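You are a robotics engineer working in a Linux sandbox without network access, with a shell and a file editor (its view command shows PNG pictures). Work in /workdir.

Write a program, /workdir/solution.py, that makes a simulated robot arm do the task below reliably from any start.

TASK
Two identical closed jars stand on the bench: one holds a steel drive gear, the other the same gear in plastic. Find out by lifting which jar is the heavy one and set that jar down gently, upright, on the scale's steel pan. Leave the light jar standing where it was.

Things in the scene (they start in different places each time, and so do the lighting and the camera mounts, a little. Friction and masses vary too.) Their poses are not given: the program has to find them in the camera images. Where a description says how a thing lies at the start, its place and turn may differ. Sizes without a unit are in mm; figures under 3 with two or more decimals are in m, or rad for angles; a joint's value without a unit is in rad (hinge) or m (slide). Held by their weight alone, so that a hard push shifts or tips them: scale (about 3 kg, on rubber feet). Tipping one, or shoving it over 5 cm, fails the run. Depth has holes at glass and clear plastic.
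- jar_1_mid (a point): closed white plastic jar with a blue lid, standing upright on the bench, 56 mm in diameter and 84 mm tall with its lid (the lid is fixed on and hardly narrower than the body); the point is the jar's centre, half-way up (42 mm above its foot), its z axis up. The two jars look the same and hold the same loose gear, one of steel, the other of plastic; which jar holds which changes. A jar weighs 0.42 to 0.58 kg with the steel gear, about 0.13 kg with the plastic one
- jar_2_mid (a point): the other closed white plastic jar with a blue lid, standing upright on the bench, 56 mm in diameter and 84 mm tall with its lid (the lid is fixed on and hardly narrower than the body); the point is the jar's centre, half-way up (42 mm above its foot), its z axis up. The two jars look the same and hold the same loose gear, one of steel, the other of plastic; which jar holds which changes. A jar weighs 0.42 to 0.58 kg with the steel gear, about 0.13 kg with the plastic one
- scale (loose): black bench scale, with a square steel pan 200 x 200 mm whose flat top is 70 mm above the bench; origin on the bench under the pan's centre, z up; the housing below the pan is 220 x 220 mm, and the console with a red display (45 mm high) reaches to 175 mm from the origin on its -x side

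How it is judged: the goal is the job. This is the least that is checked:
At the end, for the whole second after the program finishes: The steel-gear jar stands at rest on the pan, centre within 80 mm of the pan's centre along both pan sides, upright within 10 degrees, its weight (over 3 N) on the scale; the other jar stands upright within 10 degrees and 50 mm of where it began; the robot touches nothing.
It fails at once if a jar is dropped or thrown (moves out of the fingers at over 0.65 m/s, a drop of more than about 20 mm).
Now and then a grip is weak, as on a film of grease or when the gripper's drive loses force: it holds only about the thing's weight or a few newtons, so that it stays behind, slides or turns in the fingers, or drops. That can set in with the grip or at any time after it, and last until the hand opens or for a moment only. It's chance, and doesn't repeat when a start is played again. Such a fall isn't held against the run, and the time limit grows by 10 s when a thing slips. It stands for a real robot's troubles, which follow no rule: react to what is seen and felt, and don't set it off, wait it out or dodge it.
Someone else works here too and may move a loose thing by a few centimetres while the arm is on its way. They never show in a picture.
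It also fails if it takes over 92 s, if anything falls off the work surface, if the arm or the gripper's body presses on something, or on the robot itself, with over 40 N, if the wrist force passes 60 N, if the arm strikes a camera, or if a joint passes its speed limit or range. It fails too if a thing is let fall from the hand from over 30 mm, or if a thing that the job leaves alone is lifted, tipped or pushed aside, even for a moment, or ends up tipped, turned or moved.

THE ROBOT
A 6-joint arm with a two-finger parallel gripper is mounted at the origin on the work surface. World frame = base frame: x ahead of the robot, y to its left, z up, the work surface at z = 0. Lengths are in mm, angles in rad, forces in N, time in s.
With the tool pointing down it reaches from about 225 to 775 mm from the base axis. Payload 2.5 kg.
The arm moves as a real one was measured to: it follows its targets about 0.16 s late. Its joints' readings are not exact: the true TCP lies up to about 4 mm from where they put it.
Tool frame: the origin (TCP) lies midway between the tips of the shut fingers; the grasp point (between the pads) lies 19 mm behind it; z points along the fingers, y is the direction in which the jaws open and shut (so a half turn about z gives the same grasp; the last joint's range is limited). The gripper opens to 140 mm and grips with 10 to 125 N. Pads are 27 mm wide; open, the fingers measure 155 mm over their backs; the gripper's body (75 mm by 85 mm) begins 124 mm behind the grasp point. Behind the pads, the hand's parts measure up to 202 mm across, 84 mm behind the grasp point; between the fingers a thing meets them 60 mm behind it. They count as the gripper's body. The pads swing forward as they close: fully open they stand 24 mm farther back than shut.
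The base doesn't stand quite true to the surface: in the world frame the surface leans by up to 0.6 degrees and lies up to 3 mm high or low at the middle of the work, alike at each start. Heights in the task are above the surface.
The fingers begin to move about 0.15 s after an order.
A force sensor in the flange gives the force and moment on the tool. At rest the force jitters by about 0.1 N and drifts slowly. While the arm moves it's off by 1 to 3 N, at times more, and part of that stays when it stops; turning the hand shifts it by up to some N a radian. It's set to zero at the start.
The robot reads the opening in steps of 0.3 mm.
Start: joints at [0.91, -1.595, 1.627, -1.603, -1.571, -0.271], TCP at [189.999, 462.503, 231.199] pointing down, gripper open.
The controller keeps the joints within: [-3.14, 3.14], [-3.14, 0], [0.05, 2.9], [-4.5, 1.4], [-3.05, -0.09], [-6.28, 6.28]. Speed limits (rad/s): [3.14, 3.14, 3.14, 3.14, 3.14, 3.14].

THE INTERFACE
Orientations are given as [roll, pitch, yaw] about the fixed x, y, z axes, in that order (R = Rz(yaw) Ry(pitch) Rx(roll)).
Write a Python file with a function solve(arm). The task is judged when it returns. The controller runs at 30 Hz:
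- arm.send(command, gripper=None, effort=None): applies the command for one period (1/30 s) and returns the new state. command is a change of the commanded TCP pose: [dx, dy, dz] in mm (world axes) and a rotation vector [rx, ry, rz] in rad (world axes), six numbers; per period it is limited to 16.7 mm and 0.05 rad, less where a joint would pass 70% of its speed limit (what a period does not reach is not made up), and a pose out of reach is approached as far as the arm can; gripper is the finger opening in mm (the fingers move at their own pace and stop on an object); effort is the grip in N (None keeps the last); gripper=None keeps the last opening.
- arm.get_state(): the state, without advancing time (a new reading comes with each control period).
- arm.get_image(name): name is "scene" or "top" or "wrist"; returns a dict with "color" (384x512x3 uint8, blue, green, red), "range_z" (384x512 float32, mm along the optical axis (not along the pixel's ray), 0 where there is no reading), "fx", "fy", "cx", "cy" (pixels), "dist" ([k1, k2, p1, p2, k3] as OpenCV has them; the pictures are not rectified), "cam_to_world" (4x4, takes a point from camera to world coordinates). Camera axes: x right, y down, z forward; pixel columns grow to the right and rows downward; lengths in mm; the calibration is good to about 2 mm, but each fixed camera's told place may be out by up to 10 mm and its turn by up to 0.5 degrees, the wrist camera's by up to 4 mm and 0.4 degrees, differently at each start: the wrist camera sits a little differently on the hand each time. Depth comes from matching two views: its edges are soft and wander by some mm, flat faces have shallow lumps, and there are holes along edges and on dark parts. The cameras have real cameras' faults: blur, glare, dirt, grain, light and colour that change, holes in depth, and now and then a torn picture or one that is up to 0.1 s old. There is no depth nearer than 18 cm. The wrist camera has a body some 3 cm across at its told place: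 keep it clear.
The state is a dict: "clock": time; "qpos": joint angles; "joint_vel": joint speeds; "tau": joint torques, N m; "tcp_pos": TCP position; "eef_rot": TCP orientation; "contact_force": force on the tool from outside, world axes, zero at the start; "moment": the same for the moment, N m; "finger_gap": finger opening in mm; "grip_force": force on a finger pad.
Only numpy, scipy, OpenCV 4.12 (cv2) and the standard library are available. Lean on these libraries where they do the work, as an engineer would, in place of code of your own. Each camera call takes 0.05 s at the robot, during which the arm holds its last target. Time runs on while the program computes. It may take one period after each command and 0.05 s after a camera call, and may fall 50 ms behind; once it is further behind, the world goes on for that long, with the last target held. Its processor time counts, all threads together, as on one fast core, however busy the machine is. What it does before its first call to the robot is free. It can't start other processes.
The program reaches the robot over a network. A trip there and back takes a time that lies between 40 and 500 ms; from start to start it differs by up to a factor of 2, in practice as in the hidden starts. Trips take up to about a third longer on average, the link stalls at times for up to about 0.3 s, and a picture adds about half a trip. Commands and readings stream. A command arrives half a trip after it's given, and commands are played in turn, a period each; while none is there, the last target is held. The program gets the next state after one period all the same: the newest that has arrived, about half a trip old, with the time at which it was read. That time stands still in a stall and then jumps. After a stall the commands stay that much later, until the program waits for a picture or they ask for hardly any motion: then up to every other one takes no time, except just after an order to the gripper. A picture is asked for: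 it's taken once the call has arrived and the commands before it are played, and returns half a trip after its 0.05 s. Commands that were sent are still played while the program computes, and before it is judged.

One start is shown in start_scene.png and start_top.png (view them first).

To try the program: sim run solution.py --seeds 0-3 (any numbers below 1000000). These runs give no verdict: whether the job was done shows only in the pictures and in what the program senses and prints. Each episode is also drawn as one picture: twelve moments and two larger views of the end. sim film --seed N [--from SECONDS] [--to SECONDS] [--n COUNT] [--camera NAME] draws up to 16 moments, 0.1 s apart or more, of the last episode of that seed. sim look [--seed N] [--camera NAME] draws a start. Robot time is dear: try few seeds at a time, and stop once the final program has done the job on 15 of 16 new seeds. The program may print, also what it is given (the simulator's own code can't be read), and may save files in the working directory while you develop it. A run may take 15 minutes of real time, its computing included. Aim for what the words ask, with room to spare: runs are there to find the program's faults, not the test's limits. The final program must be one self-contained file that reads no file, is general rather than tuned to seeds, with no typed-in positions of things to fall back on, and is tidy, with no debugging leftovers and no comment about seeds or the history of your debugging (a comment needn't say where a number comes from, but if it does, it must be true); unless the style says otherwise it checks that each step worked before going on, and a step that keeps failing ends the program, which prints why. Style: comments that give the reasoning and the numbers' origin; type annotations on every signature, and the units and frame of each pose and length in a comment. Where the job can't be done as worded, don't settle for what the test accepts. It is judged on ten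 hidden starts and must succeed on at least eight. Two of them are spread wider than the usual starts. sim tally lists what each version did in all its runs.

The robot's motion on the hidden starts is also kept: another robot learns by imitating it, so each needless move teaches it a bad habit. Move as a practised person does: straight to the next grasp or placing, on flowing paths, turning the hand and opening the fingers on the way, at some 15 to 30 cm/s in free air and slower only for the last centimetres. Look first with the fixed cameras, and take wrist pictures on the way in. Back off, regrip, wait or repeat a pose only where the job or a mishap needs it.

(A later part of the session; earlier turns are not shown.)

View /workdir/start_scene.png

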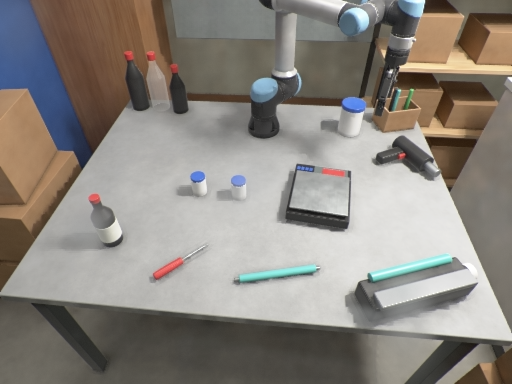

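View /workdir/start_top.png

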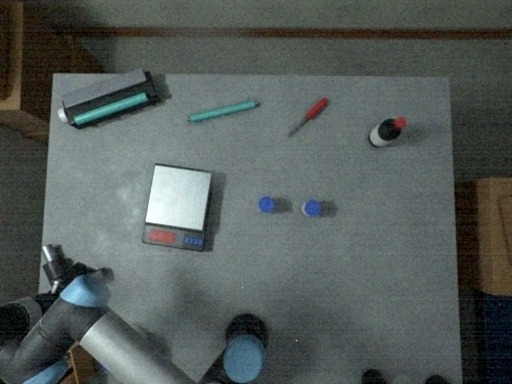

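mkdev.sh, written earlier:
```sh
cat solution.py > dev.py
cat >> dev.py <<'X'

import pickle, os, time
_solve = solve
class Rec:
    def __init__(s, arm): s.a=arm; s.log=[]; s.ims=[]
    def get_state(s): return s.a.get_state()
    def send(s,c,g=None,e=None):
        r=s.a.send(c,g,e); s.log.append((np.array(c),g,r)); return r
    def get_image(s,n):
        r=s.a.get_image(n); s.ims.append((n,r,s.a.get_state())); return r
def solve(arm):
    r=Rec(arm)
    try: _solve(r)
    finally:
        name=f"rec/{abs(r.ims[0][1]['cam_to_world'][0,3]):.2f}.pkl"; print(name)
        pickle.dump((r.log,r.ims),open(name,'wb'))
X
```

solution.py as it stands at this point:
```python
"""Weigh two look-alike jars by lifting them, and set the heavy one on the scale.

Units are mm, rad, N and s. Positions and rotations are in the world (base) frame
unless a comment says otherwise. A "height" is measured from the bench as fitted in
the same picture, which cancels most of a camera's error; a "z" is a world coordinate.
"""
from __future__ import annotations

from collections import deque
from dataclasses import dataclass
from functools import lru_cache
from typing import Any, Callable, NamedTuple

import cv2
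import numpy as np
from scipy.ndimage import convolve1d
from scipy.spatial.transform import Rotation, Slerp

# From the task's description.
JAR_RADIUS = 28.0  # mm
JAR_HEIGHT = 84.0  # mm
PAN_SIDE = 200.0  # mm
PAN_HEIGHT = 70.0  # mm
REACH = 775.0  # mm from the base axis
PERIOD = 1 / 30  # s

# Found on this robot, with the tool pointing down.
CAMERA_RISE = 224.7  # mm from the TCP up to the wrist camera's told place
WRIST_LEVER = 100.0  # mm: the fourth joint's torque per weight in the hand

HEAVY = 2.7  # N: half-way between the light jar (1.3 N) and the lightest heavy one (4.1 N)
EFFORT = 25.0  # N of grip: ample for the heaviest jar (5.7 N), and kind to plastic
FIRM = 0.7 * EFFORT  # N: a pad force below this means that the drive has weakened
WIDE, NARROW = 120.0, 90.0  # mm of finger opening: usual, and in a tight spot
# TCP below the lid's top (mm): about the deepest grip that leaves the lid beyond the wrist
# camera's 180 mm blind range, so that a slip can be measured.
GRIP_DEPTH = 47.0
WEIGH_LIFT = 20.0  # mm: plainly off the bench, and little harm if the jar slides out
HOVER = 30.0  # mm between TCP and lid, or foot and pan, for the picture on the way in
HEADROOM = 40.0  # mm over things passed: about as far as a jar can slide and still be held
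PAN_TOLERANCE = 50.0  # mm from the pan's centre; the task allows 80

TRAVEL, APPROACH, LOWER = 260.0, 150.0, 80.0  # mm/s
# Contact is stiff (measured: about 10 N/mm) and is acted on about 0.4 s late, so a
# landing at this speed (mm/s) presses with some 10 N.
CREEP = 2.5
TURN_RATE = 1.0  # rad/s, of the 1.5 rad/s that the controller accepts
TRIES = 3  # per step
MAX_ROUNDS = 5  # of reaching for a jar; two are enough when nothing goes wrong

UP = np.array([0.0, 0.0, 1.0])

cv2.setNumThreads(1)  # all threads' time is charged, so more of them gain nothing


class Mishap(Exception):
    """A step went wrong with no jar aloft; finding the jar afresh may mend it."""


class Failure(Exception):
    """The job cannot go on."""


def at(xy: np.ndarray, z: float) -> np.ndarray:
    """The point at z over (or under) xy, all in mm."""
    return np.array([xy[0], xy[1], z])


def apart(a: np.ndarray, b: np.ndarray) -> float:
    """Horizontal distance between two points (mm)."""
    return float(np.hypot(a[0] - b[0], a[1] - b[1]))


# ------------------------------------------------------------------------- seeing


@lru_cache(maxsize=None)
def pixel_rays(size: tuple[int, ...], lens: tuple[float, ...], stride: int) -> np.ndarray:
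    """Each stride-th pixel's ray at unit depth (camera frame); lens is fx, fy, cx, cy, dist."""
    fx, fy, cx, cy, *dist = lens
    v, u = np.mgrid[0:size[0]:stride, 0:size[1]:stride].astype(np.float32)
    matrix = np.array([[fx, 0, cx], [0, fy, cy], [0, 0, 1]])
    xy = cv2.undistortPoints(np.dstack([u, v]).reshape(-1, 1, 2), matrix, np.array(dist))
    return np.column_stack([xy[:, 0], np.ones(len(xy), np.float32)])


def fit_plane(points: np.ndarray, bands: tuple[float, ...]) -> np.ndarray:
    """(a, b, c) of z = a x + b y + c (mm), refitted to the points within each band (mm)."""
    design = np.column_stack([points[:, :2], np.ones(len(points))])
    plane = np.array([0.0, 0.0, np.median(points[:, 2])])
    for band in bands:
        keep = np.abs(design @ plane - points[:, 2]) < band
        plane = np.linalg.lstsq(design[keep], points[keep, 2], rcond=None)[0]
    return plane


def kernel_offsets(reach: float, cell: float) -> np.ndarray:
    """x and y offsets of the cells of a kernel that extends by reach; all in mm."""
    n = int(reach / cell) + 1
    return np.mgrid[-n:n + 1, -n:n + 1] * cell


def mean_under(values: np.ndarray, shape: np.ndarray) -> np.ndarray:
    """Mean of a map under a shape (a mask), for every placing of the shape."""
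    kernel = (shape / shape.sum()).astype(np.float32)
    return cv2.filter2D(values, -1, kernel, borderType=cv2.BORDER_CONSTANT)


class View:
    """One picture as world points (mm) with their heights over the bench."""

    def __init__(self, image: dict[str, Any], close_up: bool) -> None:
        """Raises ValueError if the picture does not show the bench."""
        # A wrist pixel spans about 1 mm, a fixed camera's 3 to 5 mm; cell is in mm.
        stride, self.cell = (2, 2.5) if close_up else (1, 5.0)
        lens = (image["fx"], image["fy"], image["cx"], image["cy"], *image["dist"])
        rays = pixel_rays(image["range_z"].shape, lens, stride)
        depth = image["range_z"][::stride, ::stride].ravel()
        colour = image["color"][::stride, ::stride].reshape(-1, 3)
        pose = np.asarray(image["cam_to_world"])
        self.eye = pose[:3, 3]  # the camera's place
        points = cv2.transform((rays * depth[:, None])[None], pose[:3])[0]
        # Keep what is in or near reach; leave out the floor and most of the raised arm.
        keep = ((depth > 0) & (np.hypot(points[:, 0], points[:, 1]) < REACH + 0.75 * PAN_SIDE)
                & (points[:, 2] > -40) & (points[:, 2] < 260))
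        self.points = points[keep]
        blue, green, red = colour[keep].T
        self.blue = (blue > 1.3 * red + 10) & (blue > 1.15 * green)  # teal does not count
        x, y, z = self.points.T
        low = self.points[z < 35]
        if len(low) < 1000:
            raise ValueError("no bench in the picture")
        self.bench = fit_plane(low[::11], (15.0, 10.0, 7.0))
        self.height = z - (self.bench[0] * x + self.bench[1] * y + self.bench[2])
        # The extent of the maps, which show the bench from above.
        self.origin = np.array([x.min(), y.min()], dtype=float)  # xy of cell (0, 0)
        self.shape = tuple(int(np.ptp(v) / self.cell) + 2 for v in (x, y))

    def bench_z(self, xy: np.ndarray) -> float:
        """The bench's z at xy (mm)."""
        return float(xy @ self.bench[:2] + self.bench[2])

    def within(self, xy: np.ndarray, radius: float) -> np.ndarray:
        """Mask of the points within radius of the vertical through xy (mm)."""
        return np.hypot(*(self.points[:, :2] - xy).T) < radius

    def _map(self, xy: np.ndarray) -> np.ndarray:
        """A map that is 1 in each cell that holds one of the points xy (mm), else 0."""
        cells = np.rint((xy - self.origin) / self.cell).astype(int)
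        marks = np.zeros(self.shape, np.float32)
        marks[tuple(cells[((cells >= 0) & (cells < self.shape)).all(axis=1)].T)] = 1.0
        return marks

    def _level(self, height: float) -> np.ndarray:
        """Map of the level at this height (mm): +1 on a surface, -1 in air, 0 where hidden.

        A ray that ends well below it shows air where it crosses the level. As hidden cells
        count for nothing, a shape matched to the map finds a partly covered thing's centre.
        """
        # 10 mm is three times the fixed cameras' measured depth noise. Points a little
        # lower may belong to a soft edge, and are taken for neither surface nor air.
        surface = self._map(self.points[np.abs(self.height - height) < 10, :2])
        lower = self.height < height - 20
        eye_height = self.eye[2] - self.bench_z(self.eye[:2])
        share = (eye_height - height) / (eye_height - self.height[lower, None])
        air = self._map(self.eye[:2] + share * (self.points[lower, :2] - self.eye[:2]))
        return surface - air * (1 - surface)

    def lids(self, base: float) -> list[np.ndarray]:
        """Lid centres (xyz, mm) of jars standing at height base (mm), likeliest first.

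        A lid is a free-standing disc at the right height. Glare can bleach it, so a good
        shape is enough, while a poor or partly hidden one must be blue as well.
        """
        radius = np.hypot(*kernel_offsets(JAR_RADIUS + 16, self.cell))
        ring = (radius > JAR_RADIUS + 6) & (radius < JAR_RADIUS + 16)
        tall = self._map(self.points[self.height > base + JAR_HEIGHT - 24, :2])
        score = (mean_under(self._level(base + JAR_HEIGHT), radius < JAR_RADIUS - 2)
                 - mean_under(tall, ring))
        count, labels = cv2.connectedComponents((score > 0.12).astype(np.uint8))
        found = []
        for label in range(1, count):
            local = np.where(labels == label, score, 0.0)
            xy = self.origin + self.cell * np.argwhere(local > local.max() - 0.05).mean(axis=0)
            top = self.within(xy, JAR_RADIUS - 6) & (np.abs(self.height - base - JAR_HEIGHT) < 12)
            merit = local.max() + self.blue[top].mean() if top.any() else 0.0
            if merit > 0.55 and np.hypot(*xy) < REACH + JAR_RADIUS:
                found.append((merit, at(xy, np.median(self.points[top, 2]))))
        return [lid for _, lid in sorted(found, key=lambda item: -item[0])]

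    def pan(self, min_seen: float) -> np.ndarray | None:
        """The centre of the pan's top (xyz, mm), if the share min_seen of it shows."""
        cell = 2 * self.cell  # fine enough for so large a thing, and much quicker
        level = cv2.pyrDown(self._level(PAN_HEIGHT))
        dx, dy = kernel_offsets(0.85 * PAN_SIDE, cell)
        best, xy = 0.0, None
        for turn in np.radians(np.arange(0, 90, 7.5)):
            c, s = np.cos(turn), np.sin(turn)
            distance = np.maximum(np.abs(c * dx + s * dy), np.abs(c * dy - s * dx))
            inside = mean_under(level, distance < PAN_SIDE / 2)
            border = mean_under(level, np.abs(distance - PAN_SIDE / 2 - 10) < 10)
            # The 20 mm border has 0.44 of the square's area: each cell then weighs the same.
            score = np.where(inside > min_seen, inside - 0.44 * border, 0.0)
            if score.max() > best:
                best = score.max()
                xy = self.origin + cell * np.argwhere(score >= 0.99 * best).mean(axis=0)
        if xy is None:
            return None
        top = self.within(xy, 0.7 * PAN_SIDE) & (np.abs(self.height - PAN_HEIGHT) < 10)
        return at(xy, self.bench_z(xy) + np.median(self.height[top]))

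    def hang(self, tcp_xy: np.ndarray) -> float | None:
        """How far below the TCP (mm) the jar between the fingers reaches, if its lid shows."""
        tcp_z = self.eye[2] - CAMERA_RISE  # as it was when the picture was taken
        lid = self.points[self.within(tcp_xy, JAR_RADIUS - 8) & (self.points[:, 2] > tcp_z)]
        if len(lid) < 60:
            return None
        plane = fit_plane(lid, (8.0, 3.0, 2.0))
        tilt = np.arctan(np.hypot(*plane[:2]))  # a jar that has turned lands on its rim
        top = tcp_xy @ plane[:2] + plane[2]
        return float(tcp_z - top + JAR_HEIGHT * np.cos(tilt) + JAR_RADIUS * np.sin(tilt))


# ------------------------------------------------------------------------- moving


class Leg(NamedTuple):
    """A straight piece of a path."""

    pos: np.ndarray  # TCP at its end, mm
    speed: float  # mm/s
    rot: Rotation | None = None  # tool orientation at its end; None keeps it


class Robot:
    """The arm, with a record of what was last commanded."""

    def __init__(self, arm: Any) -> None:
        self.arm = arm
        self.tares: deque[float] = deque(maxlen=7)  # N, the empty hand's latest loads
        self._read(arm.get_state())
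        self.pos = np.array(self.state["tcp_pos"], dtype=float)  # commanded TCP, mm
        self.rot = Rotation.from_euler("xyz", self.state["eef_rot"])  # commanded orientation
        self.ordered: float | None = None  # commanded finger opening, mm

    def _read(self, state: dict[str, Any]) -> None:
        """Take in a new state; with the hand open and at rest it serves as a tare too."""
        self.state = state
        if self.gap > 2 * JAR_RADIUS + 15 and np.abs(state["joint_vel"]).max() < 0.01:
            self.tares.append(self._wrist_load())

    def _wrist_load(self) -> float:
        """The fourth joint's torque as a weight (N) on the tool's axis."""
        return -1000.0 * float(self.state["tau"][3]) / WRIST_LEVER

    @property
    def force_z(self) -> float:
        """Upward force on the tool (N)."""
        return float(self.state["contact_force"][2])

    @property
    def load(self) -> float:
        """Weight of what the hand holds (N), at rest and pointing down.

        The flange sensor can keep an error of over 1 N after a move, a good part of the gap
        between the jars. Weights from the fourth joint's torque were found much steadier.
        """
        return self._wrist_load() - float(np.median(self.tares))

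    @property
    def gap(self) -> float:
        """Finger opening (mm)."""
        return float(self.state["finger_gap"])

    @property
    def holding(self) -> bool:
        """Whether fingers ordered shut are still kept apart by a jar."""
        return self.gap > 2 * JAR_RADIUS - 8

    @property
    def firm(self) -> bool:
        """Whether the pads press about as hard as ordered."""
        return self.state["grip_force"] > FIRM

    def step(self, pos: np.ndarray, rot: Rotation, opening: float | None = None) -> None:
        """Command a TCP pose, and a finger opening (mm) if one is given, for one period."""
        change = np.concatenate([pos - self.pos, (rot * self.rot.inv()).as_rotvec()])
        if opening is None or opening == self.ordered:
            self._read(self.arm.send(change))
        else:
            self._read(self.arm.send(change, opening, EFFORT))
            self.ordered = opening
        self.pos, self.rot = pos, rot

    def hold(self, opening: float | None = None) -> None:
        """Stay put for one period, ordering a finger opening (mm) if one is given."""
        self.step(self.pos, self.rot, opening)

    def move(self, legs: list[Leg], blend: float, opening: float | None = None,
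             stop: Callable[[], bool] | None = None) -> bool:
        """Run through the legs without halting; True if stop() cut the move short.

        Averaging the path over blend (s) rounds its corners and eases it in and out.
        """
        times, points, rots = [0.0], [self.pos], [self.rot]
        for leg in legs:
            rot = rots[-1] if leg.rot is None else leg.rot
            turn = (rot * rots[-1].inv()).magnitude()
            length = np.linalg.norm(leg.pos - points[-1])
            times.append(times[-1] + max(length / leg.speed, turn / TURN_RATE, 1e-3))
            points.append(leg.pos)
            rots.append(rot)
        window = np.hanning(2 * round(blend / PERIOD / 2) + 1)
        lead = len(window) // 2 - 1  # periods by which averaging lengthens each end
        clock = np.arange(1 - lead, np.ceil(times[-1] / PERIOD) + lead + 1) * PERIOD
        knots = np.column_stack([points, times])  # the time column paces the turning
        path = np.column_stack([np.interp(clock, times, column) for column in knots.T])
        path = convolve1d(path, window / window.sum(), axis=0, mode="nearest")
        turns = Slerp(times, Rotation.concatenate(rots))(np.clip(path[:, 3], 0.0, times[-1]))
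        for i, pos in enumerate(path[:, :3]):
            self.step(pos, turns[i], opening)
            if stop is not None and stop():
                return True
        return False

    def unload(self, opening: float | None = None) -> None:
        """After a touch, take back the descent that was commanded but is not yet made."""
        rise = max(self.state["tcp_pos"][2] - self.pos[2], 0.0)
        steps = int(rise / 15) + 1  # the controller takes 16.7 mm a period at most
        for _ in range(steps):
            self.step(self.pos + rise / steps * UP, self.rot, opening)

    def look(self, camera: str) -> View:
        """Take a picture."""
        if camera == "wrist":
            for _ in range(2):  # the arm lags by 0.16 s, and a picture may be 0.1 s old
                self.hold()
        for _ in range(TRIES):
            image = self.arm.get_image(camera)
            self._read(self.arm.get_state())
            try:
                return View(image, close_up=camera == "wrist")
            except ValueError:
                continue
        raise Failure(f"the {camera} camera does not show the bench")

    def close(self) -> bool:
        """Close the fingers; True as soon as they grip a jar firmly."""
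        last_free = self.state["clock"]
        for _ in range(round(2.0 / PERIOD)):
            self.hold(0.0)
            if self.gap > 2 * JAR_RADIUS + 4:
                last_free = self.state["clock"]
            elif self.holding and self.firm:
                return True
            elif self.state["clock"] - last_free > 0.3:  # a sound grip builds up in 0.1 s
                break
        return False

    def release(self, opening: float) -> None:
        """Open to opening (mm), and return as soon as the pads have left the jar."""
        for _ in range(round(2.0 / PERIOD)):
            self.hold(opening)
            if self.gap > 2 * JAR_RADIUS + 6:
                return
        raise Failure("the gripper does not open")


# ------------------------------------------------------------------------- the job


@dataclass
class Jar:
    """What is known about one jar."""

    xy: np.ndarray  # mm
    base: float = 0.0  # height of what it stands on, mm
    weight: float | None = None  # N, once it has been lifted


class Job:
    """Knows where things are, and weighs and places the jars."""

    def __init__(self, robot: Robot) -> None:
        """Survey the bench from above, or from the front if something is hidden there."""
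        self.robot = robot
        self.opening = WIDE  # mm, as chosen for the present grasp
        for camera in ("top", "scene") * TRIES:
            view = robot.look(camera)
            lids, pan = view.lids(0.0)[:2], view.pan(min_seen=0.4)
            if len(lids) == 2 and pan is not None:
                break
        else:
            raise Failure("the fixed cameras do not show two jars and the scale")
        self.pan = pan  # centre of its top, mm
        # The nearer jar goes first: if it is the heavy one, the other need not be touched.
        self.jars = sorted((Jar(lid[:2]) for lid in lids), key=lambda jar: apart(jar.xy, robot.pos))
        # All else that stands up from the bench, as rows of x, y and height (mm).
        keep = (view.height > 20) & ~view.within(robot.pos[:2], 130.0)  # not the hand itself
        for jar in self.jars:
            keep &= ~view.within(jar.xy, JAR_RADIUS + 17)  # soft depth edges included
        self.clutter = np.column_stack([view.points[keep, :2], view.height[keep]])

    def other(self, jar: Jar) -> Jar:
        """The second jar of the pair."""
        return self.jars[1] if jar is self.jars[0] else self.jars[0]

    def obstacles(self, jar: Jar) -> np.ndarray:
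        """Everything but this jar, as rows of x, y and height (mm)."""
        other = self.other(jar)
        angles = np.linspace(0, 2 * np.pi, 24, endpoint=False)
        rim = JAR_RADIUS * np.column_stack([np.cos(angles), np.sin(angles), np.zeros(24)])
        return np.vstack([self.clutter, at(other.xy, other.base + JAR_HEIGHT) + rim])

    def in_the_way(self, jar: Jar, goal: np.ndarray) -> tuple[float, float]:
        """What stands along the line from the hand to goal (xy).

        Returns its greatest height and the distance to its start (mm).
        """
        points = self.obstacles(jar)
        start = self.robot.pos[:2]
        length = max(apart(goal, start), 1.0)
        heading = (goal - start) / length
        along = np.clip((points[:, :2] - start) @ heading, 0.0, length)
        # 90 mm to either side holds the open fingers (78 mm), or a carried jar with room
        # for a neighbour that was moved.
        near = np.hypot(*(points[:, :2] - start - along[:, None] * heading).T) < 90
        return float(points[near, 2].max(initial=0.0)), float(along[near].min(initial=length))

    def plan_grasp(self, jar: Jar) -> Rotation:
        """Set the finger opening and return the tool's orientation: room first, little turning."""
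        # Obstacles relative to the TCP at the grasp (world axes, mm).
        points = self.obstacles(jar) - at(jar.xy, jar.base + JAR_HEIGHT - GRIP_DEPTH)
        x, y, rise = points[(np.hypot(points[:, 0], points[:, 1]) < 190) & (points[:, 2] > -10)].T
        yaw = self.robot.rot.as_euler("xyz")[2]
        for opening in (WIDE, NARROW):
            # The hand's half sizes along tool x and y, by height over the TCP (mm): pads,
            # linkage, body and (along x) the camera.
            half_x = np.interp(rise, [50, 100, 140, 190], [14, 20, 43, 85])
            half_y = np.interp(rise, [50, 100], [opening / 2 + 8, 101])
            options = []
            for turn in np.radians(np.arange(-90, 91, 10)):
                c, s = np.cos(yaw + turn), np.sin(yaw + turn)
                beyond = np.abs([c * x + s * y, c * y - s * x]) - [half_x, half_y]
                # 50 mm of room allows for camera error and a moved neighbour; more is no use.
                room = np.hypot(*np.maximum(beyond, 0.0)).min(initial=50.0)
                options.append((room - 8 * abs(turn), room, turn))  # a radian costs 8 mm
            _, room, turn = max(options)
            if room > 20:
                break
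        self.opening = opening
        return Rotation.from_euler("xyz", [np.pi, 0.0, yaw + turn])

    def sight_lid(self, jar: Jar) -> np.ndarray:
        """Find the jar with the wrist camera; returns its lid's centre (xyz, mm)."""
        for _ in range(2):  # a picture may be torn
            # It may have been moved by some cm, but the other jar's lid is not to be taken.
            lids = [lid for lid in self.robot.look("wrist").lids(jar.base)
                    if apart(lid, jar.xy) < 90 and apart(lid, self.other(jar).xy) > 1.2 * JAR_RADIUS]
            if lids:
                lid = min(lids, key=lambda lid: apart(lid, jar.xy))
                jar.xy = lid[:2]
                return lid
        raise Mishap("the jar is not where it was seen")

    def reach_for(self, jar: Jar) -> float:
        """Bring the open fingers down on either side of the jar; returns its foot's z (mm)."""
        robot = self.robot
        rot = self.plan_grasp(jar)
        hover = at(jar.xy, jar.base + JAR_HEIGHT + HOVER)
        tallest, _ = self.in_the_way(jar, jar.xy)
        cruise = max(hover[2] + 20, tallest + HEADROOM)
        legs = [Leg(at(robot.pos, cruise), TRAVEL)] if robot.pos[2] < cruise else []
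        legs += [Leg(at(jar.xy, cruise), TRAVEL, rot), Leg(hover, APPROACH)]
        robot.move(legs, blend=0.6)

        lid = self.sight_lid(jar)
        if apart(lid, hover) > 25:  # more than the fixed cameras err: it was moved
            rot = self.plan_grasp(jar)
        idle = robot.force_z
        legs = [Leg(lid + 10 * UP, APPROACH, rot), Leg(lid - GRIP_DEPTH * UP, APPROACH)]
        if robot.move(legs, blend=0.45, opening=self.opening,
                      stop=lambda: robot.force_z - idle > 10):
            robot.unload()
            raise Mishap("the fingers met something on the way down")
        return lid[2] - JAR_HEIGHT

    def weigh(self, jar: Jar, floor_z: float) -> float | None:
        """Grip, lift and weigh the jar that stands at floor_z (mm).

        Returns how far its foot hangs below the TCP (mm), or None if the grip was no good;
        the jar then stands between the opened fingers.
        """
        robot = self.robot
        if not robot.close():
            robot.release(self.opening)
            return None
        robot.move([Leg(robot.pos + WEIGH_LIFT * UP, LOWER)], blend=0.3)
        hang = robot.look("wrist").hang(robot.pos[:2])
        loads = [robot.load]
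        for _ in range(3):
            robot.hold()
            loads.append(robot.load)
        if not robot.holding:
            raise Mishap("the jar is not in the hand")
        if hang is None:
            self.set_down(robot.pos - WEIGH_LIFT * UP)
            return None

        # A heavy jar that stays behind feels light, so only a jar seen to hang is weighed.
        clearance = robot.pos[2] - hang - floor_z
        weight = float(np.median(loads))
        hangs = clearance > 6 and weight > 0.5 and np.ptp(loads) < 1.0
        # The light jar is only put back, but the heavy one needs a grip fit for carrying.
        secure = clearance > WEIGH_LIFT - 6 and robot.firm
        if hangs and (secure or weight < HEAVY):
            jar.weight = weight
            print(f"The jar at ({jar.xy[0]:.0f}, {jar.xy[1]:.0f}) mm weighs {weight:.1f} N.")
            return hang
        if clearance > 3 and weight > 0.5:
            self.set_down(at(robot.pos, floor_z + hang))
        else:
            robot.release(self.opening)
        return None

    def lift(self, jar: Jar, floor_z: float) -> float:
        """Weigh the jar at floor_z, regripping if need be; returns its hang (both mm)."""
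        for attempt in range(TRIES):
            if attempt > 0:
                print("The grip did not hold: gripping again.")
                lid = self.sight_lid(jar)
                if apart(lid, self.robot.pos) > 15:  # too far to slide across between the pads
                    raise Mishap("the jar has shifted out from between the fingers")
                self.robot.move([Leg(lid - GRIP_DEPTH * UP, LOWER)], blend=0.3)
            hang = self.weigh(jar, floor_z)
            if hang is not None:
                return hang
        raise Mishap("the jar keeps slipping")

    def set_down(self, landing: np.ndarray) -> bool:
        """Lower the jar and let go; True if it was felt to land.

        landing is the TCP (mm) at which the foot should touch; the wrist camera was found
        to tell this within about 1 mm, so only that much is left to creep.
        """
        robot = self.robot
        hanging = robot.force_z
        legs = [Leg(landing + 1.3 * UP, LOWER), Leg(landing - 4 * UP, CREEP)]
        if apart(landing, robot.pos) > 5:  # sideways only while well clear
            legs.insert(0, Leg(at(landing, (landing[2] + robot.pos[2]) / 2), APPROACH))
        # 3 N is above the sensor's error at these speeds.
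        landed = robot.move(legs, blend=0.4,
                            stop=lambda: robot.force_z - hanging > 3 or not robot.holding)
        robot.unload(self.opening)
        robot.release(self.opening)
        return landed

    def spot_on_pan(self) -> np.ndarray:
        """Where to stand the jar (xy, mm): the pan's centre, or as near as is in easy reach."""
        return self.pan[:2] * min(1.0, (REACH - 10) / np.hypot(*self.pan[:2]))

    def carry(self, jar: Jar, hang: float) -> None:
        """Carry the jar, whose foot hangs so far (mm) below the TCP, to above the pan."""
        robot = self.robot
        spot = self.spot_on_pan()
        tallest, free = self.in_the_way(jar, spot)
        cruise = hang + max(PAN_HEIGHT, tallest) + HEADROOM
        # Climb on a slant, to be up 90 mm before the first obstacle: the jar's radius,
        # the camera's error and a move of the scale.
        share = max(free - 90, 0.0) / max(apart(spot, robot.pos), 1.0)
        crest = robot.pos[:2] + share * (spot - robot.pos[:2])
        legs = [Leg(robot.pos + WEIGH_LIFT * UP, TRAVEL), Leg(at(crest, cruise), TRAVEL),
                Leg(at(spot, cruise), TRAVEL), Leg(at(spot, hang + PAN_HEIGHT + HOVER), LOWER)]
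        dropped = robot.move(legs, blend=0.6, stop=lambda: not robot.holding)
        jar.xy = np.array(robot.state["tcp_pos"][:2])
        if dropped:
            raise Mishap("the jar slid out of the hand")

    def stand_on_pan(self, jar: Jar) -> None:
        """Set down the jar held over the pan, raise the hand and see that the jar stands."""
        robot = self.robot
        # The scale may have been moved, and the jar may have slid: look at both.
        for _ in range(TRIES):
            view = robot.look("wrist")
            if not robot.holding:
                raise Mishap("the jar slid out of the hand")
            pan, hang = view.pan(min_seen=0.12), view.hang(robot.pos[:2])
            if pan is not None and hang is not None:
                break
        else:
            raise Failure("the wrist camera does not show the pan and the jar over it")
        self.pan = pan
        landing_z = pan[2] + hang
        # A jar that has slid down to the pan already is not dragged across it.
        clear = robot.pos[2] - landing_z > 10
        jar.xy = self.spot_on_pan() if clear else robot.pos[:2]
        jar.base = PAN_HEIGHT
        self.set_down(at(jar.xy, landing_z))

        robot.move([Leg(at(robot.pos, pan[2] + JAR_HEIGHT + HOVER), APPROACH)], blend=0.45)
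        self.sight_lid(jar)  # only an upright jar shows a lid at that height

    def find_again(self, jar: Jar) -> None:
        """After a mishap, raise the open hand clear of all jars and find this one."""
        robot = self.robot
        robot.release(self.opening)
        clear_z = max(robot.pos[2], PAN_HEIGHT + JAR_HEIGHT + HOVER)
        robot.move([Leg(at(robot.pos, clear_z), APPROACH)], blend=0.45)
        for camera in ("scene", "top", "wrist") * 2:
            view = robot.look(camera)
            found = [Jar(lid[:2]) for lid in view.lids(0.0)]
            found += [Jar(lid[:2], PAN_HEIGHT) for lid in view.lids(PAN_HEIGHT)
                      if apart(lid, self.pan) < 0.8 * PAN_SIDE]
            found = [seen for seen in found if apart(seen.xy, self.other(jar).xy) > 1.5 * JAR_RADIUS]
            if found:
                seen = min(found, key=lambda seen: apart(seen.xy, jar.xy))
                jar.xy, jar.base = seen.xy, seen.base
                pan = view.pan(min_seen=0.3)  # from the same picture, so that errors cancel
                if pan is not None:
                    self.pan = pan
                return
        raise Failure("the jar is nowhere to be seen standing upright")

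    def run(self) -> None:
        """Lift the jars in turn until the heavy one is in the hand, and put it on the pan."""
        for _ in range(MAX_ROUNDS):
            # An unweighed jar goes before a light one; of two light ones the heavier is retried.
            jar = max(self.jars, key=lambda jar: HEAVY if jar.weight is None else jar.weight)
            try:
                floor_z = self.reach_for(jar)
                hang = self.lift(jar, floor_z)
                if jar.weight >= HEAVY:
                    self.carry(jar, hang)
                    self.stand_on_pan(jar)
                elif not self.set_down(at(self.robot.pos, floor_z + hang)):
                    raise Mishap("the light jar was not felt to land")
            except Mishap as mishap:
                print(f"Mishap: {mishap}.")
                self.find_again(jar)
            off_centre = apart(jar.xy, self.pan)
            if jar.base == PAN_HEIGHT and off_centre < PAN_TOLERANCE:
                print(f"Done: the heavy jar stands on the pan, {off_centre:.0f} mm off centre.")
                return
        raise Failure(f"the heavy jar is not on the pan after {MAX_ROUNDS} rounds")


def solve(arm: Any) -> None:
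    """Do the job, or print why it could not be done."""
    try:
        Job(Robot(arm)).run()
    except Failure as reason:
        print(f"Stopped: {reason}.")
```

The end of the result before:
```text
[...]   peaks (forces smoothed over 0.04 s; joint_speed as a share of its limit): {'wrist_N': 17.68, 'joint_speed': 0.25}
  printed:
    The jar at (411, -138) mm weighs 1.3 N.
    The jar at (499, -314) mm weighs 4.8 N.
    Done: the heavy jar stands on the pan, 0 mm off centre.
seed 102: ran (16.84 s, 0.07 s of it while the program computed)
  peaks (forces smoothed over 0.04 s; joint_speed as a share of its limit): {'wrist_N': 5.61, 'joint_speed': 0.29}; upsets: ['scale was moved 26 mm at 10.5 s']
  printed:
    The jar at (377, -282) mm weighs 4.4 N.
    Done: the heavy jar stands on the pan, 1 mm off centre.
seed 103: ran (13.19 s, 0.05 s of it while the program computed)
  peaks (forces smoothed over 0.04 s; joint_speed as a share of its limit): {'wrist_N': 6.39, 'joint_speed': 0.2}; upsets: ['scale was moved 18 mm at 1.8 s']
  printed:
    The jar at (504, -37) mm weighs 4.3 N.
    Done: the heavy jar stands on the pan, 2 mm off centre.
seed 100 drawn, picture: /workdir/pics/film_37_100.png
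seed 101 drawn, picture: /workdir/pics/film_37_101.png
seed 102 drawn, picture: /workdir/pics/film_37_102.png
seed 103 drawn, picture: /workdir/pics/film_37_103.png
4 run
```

```bash
cd /workdir; python3 - <<'E'
s=open('/workdir/solution.py').read()
def rep(a,b):
    global s
    assert s.count(a)==1,a
    s=s.replace(a,b)
rep('''    def obstacles(self''','''    def could_be(self, jar: Jar, xy: np.ndarray) -> bool:
        """Whether a lid seen at xy (mm) may be this jar's, and is not its twin's."""
        return apart(xy, self.other(jar).xy) > 1.3 * JAR_RADIUS

    def obstacles(self''')
rep('''            # It may have been moved by some cm, but the other jar's lid is not to be taken.
''','''            # 90 mm allows for the fixed cameras' error and for a move of some centimetres.
''')
rep("apart(lid, self.other(jar).xy) > 1.2 * JAR_RADIUS]","self.could_be(jar, lid)]")
rep("if apart(seen.xy, self.other(jar).xy) > 1.5 * JAR_RADIUS]","if self.could_be(jar, seen.xy)]")
rep('''        if hang is None:
            self.set_down(robot.pos''','''        if hang is None:  # nothing shows that the jar came along: undo the lift
            self.set_down(robot.pos''')
rep('''        if clearance > 3 and weight > 0.5:
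''','''        if clearance > 3 and weight > 0.5:  # still aloft, so it must not be let go here
''')
rep("# mm: the fourth joint's torque per weight in the hand","# mm from the fourth joint to the tool's axis; makes the light jar 1.3 N")
open('/workdir/solution.py','w').write(s)
E
awk 'length>100' solution.py; sim run solution.py --seeds 200-207 | grep -v "printed:"
```

```text
seed 200: ran (13.79 s, 0.06 s of it while the program computed)
  peaks (forces smoothed over 0.04 s; joint_speed as a share of its limit): {'wrist_N': 5.56, 'joint_speed': 0.18}
    The jar at (642, -7) mm weighs 4.2 N.
    Done: the heavy jar stands on the pan, 1 mm off centre.
seed 201: ran (22.47 s, 0.08 s of it while the program computed)
  peaks (forces smoothed over 0.04 s; joint_speed as a share of its limit): {'wrist_N': 11.12, 'joint_speed': 0.38}
    The jar at (436, -145) mm weighs 1.3 N.
    The jar at (491, -296) mm weighs 5.3 N.
    Done: the heavy jar stands on the pan, 1 mm off centre.
seed 202: ran (14.57 s)
  peaks (forces smoothed over 0.04 s; joint_speed as a share of its limit): {'wrist_N': 6.13, 'joint_speed': 0.21}
    The jar at (537, -116) mm weighs 4.9 N.
    Done: the heavy jar stands on the pan, 2 mm off centre.
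seed 203: ran (14.42 s, 0.07 s of it while the program computed)
  peaks (forces smoothed over 0.04 s; joint_speed as a share of its limit): {'wrist_N': 6.38, 'joint_speed': 0.23}; upsets: ['scale was moved 23 mm at 8.9 s']
    The jar at (482, -174) mm weighs 5.4 N.
    Done: the heavy jar stands on the pan, 0 mm off centre.
seed 204: ran (14.72 s, 0.07 s of it while the program computed)
  peaks (forces smoothed over 0.04 s; joint_speed as a share of its limit): {'wrist_N': 6.49, 'joint_speed': 0.21}
    The jar at (521, -87) mm weighs 5.1 N.
    Done: the heavy jar stands on the pan, 1 mm off centre.
seed 205: ran (21.0 s, 0.05 s of it while the program computed)
  peaks (forces smoothed over 0.04 s; joint_speed as a share of its limit): {'wrist_N': 7.37, 'joint_speed': 0.19}; upsets: ['scale was moved 21 mm at 2.1 s']
    The jar at (595, -65) mm weighs 1.3 N.
    The jar at (550, -183) mm weighs 5.4 N.
    Done: the heavy jar stands on the pan, 2 mm off centre.
seed 206: ran (15.37 s, 0.05 s of it while the program computed)
  peaks (forces smoothed over 0.04 s; joint_speed as a share of its limit): {'wrist_N': 7.73, 'joint_speed': 0.21}; upsets: ['scale was moved 22 mm at 9.6 s']
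    The jar at (581, -216) mm weighs 4.7 N.
    Done: the heavy jar stands on the pan, 1 mm off centre.
seed 207: ran (21.75 s, 0.07 s of it while the program computed)
  peaks (forces smoothed over 0.04 s; joint_speed as a share of its limit): {'wrist_N': 6.82, 'joint_speed': 0.2}; upsets: ['scale was moved 16 mm at 1.6 s']
    The jar at (693, 22) mm weighs 1.3 N.
    The jar at (469, -156) mm weighs 4.1 N.
    Done: the heavy jar stands on the pan, 2 mm off centre.
seed 200 drawn, picture: /workdir/pics/film_45_200.png
seed 201 drawn, picture: /workdir/pics/film_45_201.png
seed 202 drawn, picture: /workdir/pics/film_45_202.png
seed 203 drawn, picture: /workdir/pics/film_45_203.png
seed 204 drawn, picture: /workdir/pics/film_45_204.png
seed 205 drawn, picture: /workdir/pics/film_45_205.png
seed 206 drawn, picture: /workdir/pics/film_45_206.png
seed 207 drawn, picture: /workdir/pics/film_45_207.png
8 run
```

```bash
cd /workdir; sim run solution.py --seeds 208-215 | grep -v "printed:" | grep -v drawn; sim tally; python3 - <<'E'
import cv2,glob,numpy as np
fs=sorted(glob.glob('/workdir/pics/film_*_2[01][0-9].png'),key=lambda f:f[-7:])
T=[]
for f in fs:
    im=cv2.imread(f);t=np.hstack([cv2.resize(im[0:225,0:300],(300,225)),im[450:675,900:1200],cv2.resize(im[675:,:600],(300,225))]);cv2.putText(t,f[-7:-4],(5,215),0,.7,(0,255,255),2);T.append(t)
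print(len(T));cv2.imwrite('/workdir/pics/ends.png',np.vstack([np.hstack(T[i:i+2]) for i in range(0,16,2)]))
E
```

View /workdir/pics/ends.png

```text
seed 208: ran (22.78 s, 0.07 s of it while the program computed)
  peaks (forces smoothed over 0.04 s; joint_speed as a share of its limit): {'wrist_N': 8.45, 'joint_speed': 0.18}
    The jar at (660, 35) mm weighs 1.2 N.
    The jar at (551, -233) mm weighs 4.2 N.
    Done: the heavy jar stands on the pan, 2 mm off centre.
seed 209: ran (22.01 s, 0.06 s of it while the program computed)
  peaks (forces smoothed over 0.04 s; joint_speed as a share of its limit): {'wrist_N': 13.49, 'joint_speed': 0.34}
    The jar at (457, -6) mm weighs 1.3 N.
    The jar at (427, -248) mm weighs 5.0 N.
    Done: the heavy jar stands on the pan, 2 mm off centre.
seed 210: ran (15.37 s, 0.11 s of it while the program computed)
  peaks (forces smoothed over 0.04 s; joint_speed as a share of its limit): {'wrist_N': 6.63, 'joint_speed': 0.21}; upsets: ['scale was moved 23 mm at 9.5 s']
    The jar at (566, -170) mm weighs 5.4 N.
    Done: the heavy jar stands on the pan, 2 mm off centre.
seed 211: ran (13.66 s, 0.07 s of it while the program computed)
  peaks (forces smoothed over 0.04 s; joint_speed as a share of its limit): {'wrist_N': 5.54, 'joint_speed': 0.18}; upsets: ['scale was moved 22 mm at 7.9 s']
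    The jar at (547, 86) mm weighs 4.4 N.
    Done: the heavy jar stands on the pan, 0 mm off centre.
seed 212: ran (14.67 s, 0.06 s of it while the program computed)
  peaks (forces smoothed over 0.04 s; joint_speed as a share of its limit): {'wrist_N': 8.11, 'joint_speed': 0.24}
    The jar at (437, -126) mm weighs 4.4 N.
    Done: the heavy jar stands on the pan, 2 mm off centre.
seed 213: ran (15.2 s, 0.11 s of it while the program computed)
  peaks (forces smoothed over 0.04 s; joint_speed as a share of its limit): {'wrist_N': 6.3, 'joint_speed': 0.23}
    The jar at (426, -52) mm weighs 5.1 N.
    Done: the heavy jar stands on the pan, 1 mm off centre.
seed 214: ran (22.35 s, 0.08 s of it while the program computed)
  peaks (forces smoothed over 0.04 s; joint_speed as a share of its limit): {'wrist_N': 7.62, 'joint_speed': 0.19}; upsets: ['scale was moved 24 mm at 2.0 s']
    The jar at (634, 21) mm weighs 1.4 N.
    The jar at (427, -222) mm weighs 5.3 N.
    Done: the heavy jar stands on the pan, 2 mm off centre.
seed 215: ran (13.82 s, 0.07 s of it while the program computed)
  peaks (forces smoothed over 0.04 s; joint_speed as a share of its limit): {'wrist_N': 5.77, 'joint_speed': 0.22}; upsets: ['scale was moved 25 mm at 7.7 s']
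    The jar at (470, -47) mm weighs 4.6 N.
    Done: the heavy jar stands on the pan, 1 mm off centre.
8 run
version 1, cap.py: 1 runs, on seeds 0; peak wrist force 0 N, highest fall 0 mm, largest shift of a thing to be left alone 0 mm
version 2, cap.py: 7 runs, on seeds 1-7; peak wrist force 0 N, highest fall 0 mm, largest shift of a thing to be left alone 0 mm
version 3, exp1.py: 2 runs, on seeds 1-2; peak wrist force 28 N, highest fall 0 mm, largest shift of a thing to be left alone 596 mm
version 4, dev.py: 6 runs, on seeds 2-7; peak wrist force 13 N, highest fall 0 mm, largest shift of a thing to be left alone 574 mm
version 5, dev.py: 10 runs, on seeds 8-17; peak wrist force 16 N, highest fall 0 mm, largest shift of a thing to be left alone 680 mm
version 6, devA.py: 3 runs, on seeds 18-20; peak wrist force 9 N, highest fall 0 mm, largest shift of a thing to be left alone 595 mm
version 7, devB.py: 1 runs, on seeds 14; peak wrist force 7 N, highest fall 87 mm, largest shift of a thing to be left alone 582 mm
version 8, devB.py: 3 runs, on seeds 9-11; peak wrist force 8 N, highest fall 89 mm, largest shift of a thing to be left alone 264 mm
version 9, solution.py: 4 runs, on seeds 100-103; peak wrist force 18 N, highest fall 0 mm, largest shift of a thing to be left alone 716 mm
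version 10, solution.py as it stands: 16 runs, on seeds 200-215; peak wrist force 14 N, highest fall 0 mm, largest shift of a thing to be left alone 549 mm
16
```

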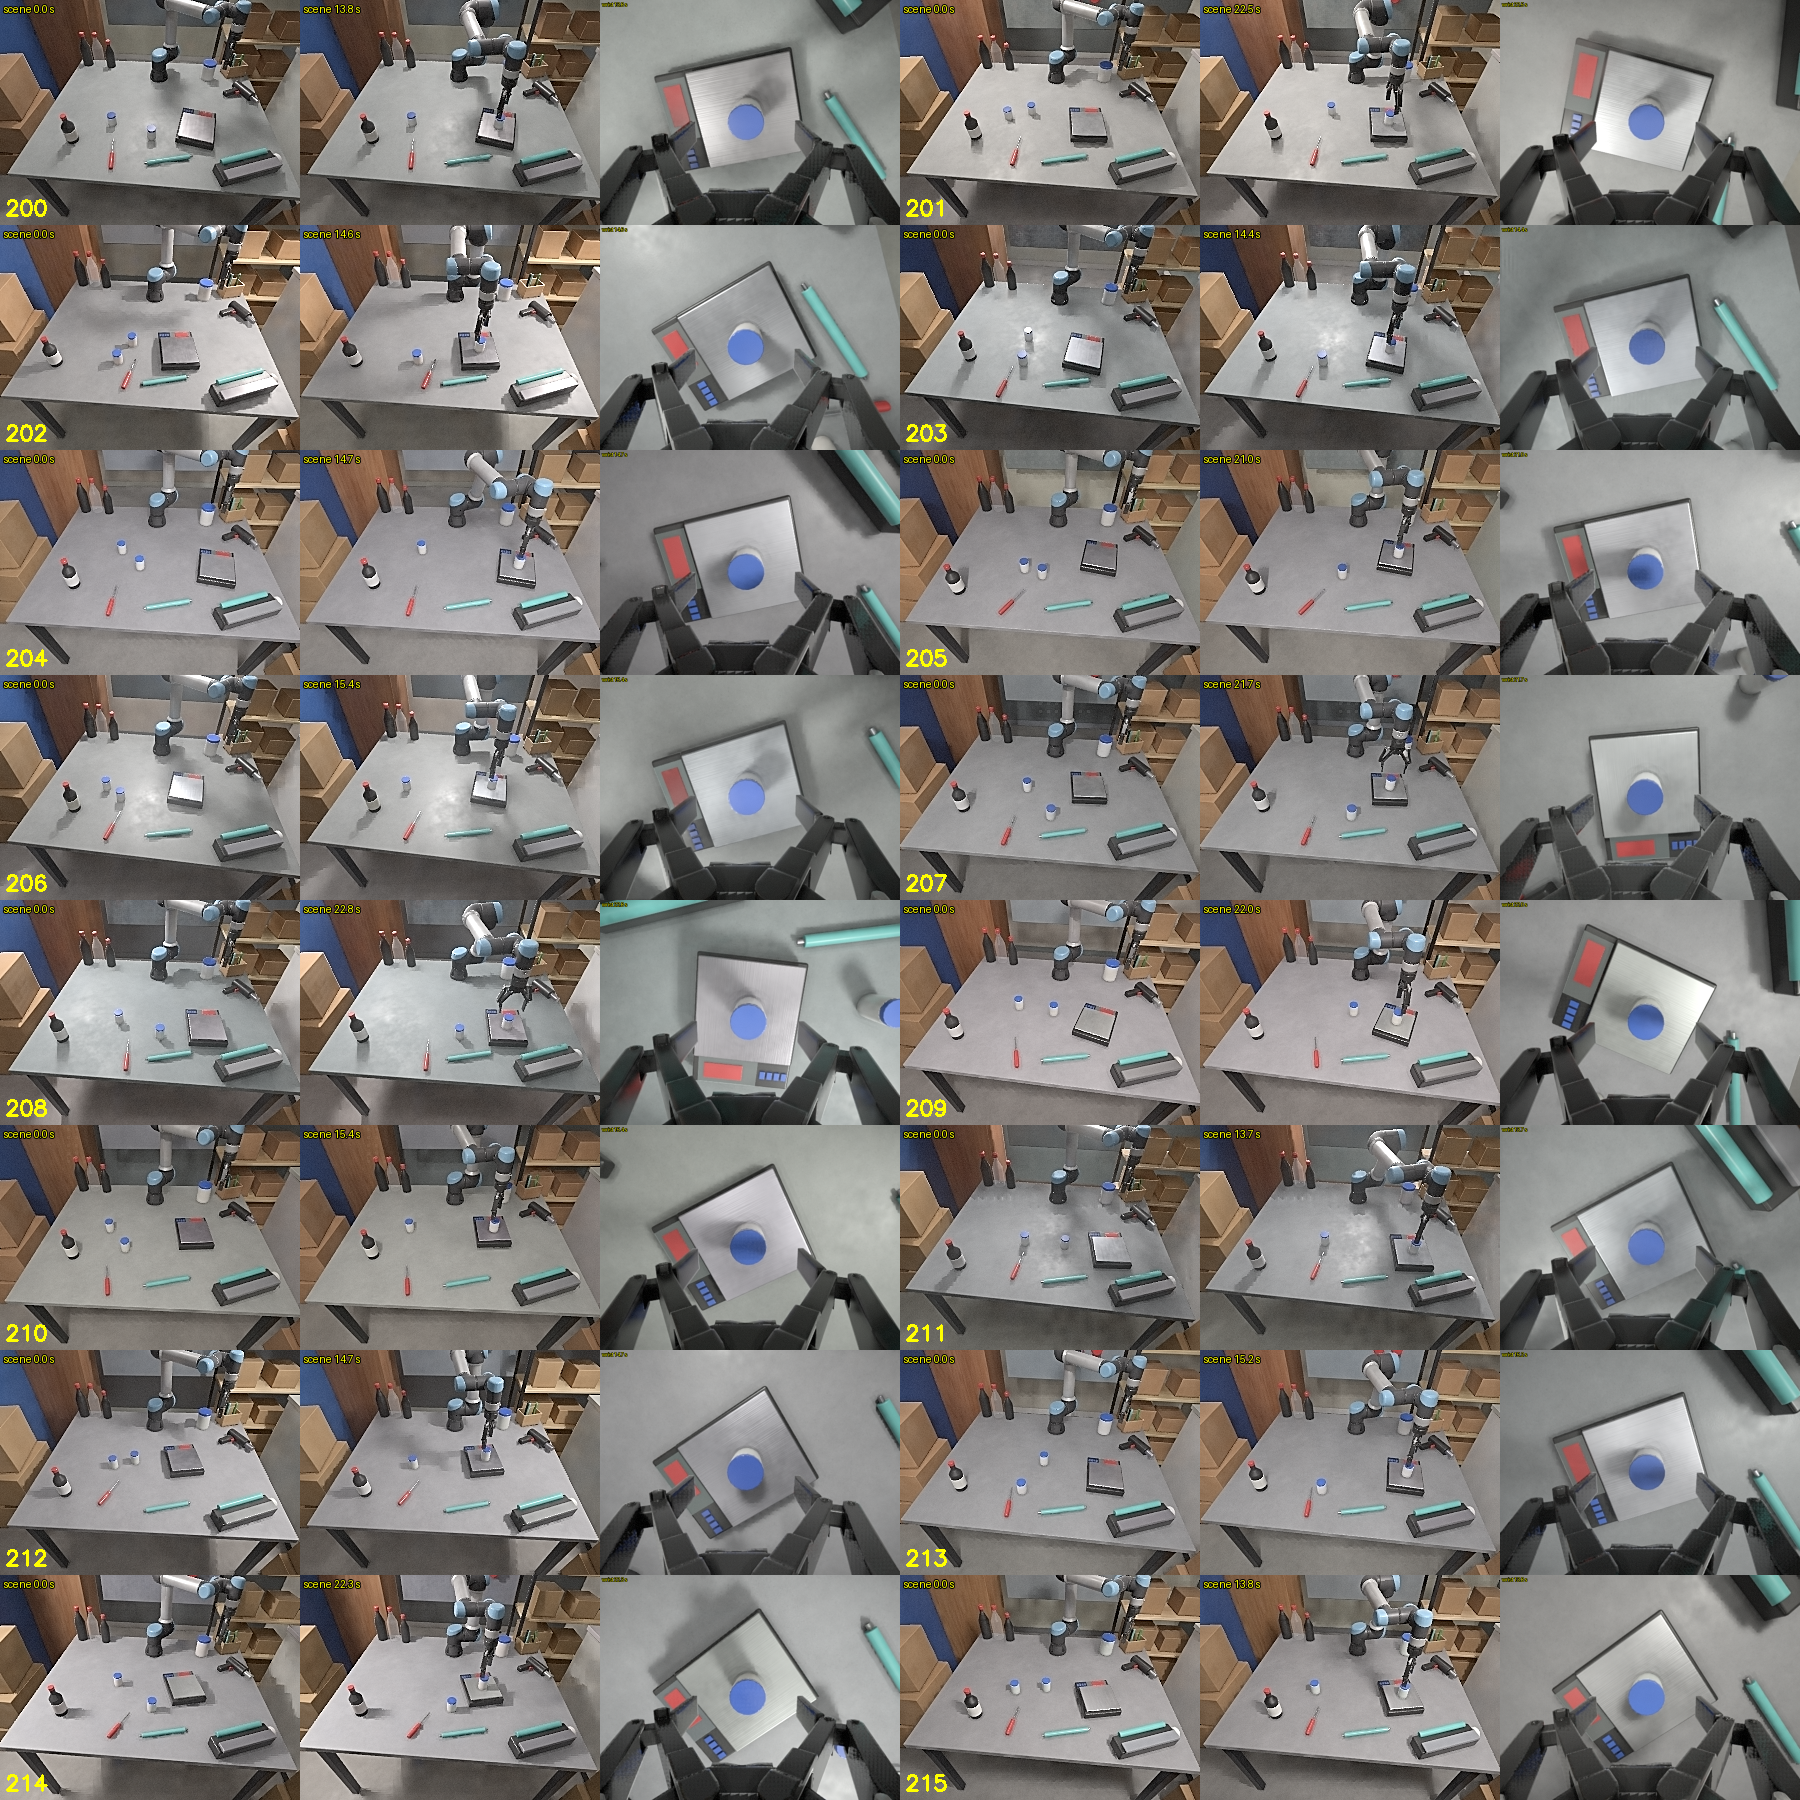

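```bash
cd /workdir; python3 -c "
import math
print('v7 seed14 heavy jar->pan',math.dist((404,-177),(620,362)),'tally 582')
print('v3 seed1',math.dist((618,-215),(426,346)),'tally 596')
print('v5 seed12',math.dist((566,-288),(417,376)),'tally 680')
print('v4 seed7',math.dist((617,-358),(470,193)),'tally 574')"
sh mkdev.sh; cat dev.py > devC.py; cat >> devC.py <<'E'

_send=Rec.send
def _patch(s,r):
    r=dict(r);n=getattr(s,"n",0)
    if n==1: r["grip_force"]=min(r["grip_force"],5.0)
    if n==2 and r["finger_gap"]<60: r["grip_force"]=25.0
    return r
def _weak(s,c,g=None,e=None):
    if g==0.0:
        s.n=getattr(s,"n",0)+1; print("close",s.n,s.a.get_state()["clock"])
        if s.n==2: g=58.5
    return _patch(s,_send(s,c,g,e))
Rec.send=_weak
Rec.get_state=lambda s:_patch(s,s.a.get_state())
E
sim run devC.py --seeds 200-200 | grep -v drawn; rm -f dev*.py; grep -n "DBG\|seed" solution.py; wc -l solution.py; sim tally | tail -3
```

```text
v7 seed14 heavy jar->pan 580.6694412486333 tally 582
v3 seed1 592.9460346439632 tally 596
v5 seed12 680.5123070158246 tally 680
v4 seed7 570.2718649907252 tally 574
seed 200: ran (18.62 s)
  peaks (forces smoothed over 0.04 s; joint_speed as a share of its limit): {'wrist_N': 5.56, 'joint_speed': 0.18}
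  printed:
    close 1 4.7917
    The grip did not hold: gripping again.
    close 2 6.7333
    The grip did not hold: gripping again.
    close 3 9.625
    The jar at (642, -7) mm weighs 4.2 N.
    Done: the heavy jar stands on the pan, 1 mm off centre.
    rec/411.46.pkl
1 run
656 solution.py
version 9, solution.py: 4 runs, on seeds 100-103; peak wrist force 18 N, highest fall 0 mm, largest shift of a thing to be left alone 716 mm
version 10, solution.py as it stands: 16 runs, on seeds 200-215; peak wrist force 14 N, highest fall 0 mm, largest shift of a thing to be left alone 549 mm
version 11, devC.py: 1 runs, on seeds 200; peak wrist force 6 N, highest fall 0 mm, largest shift of a thing to be left alone 285 mm
```

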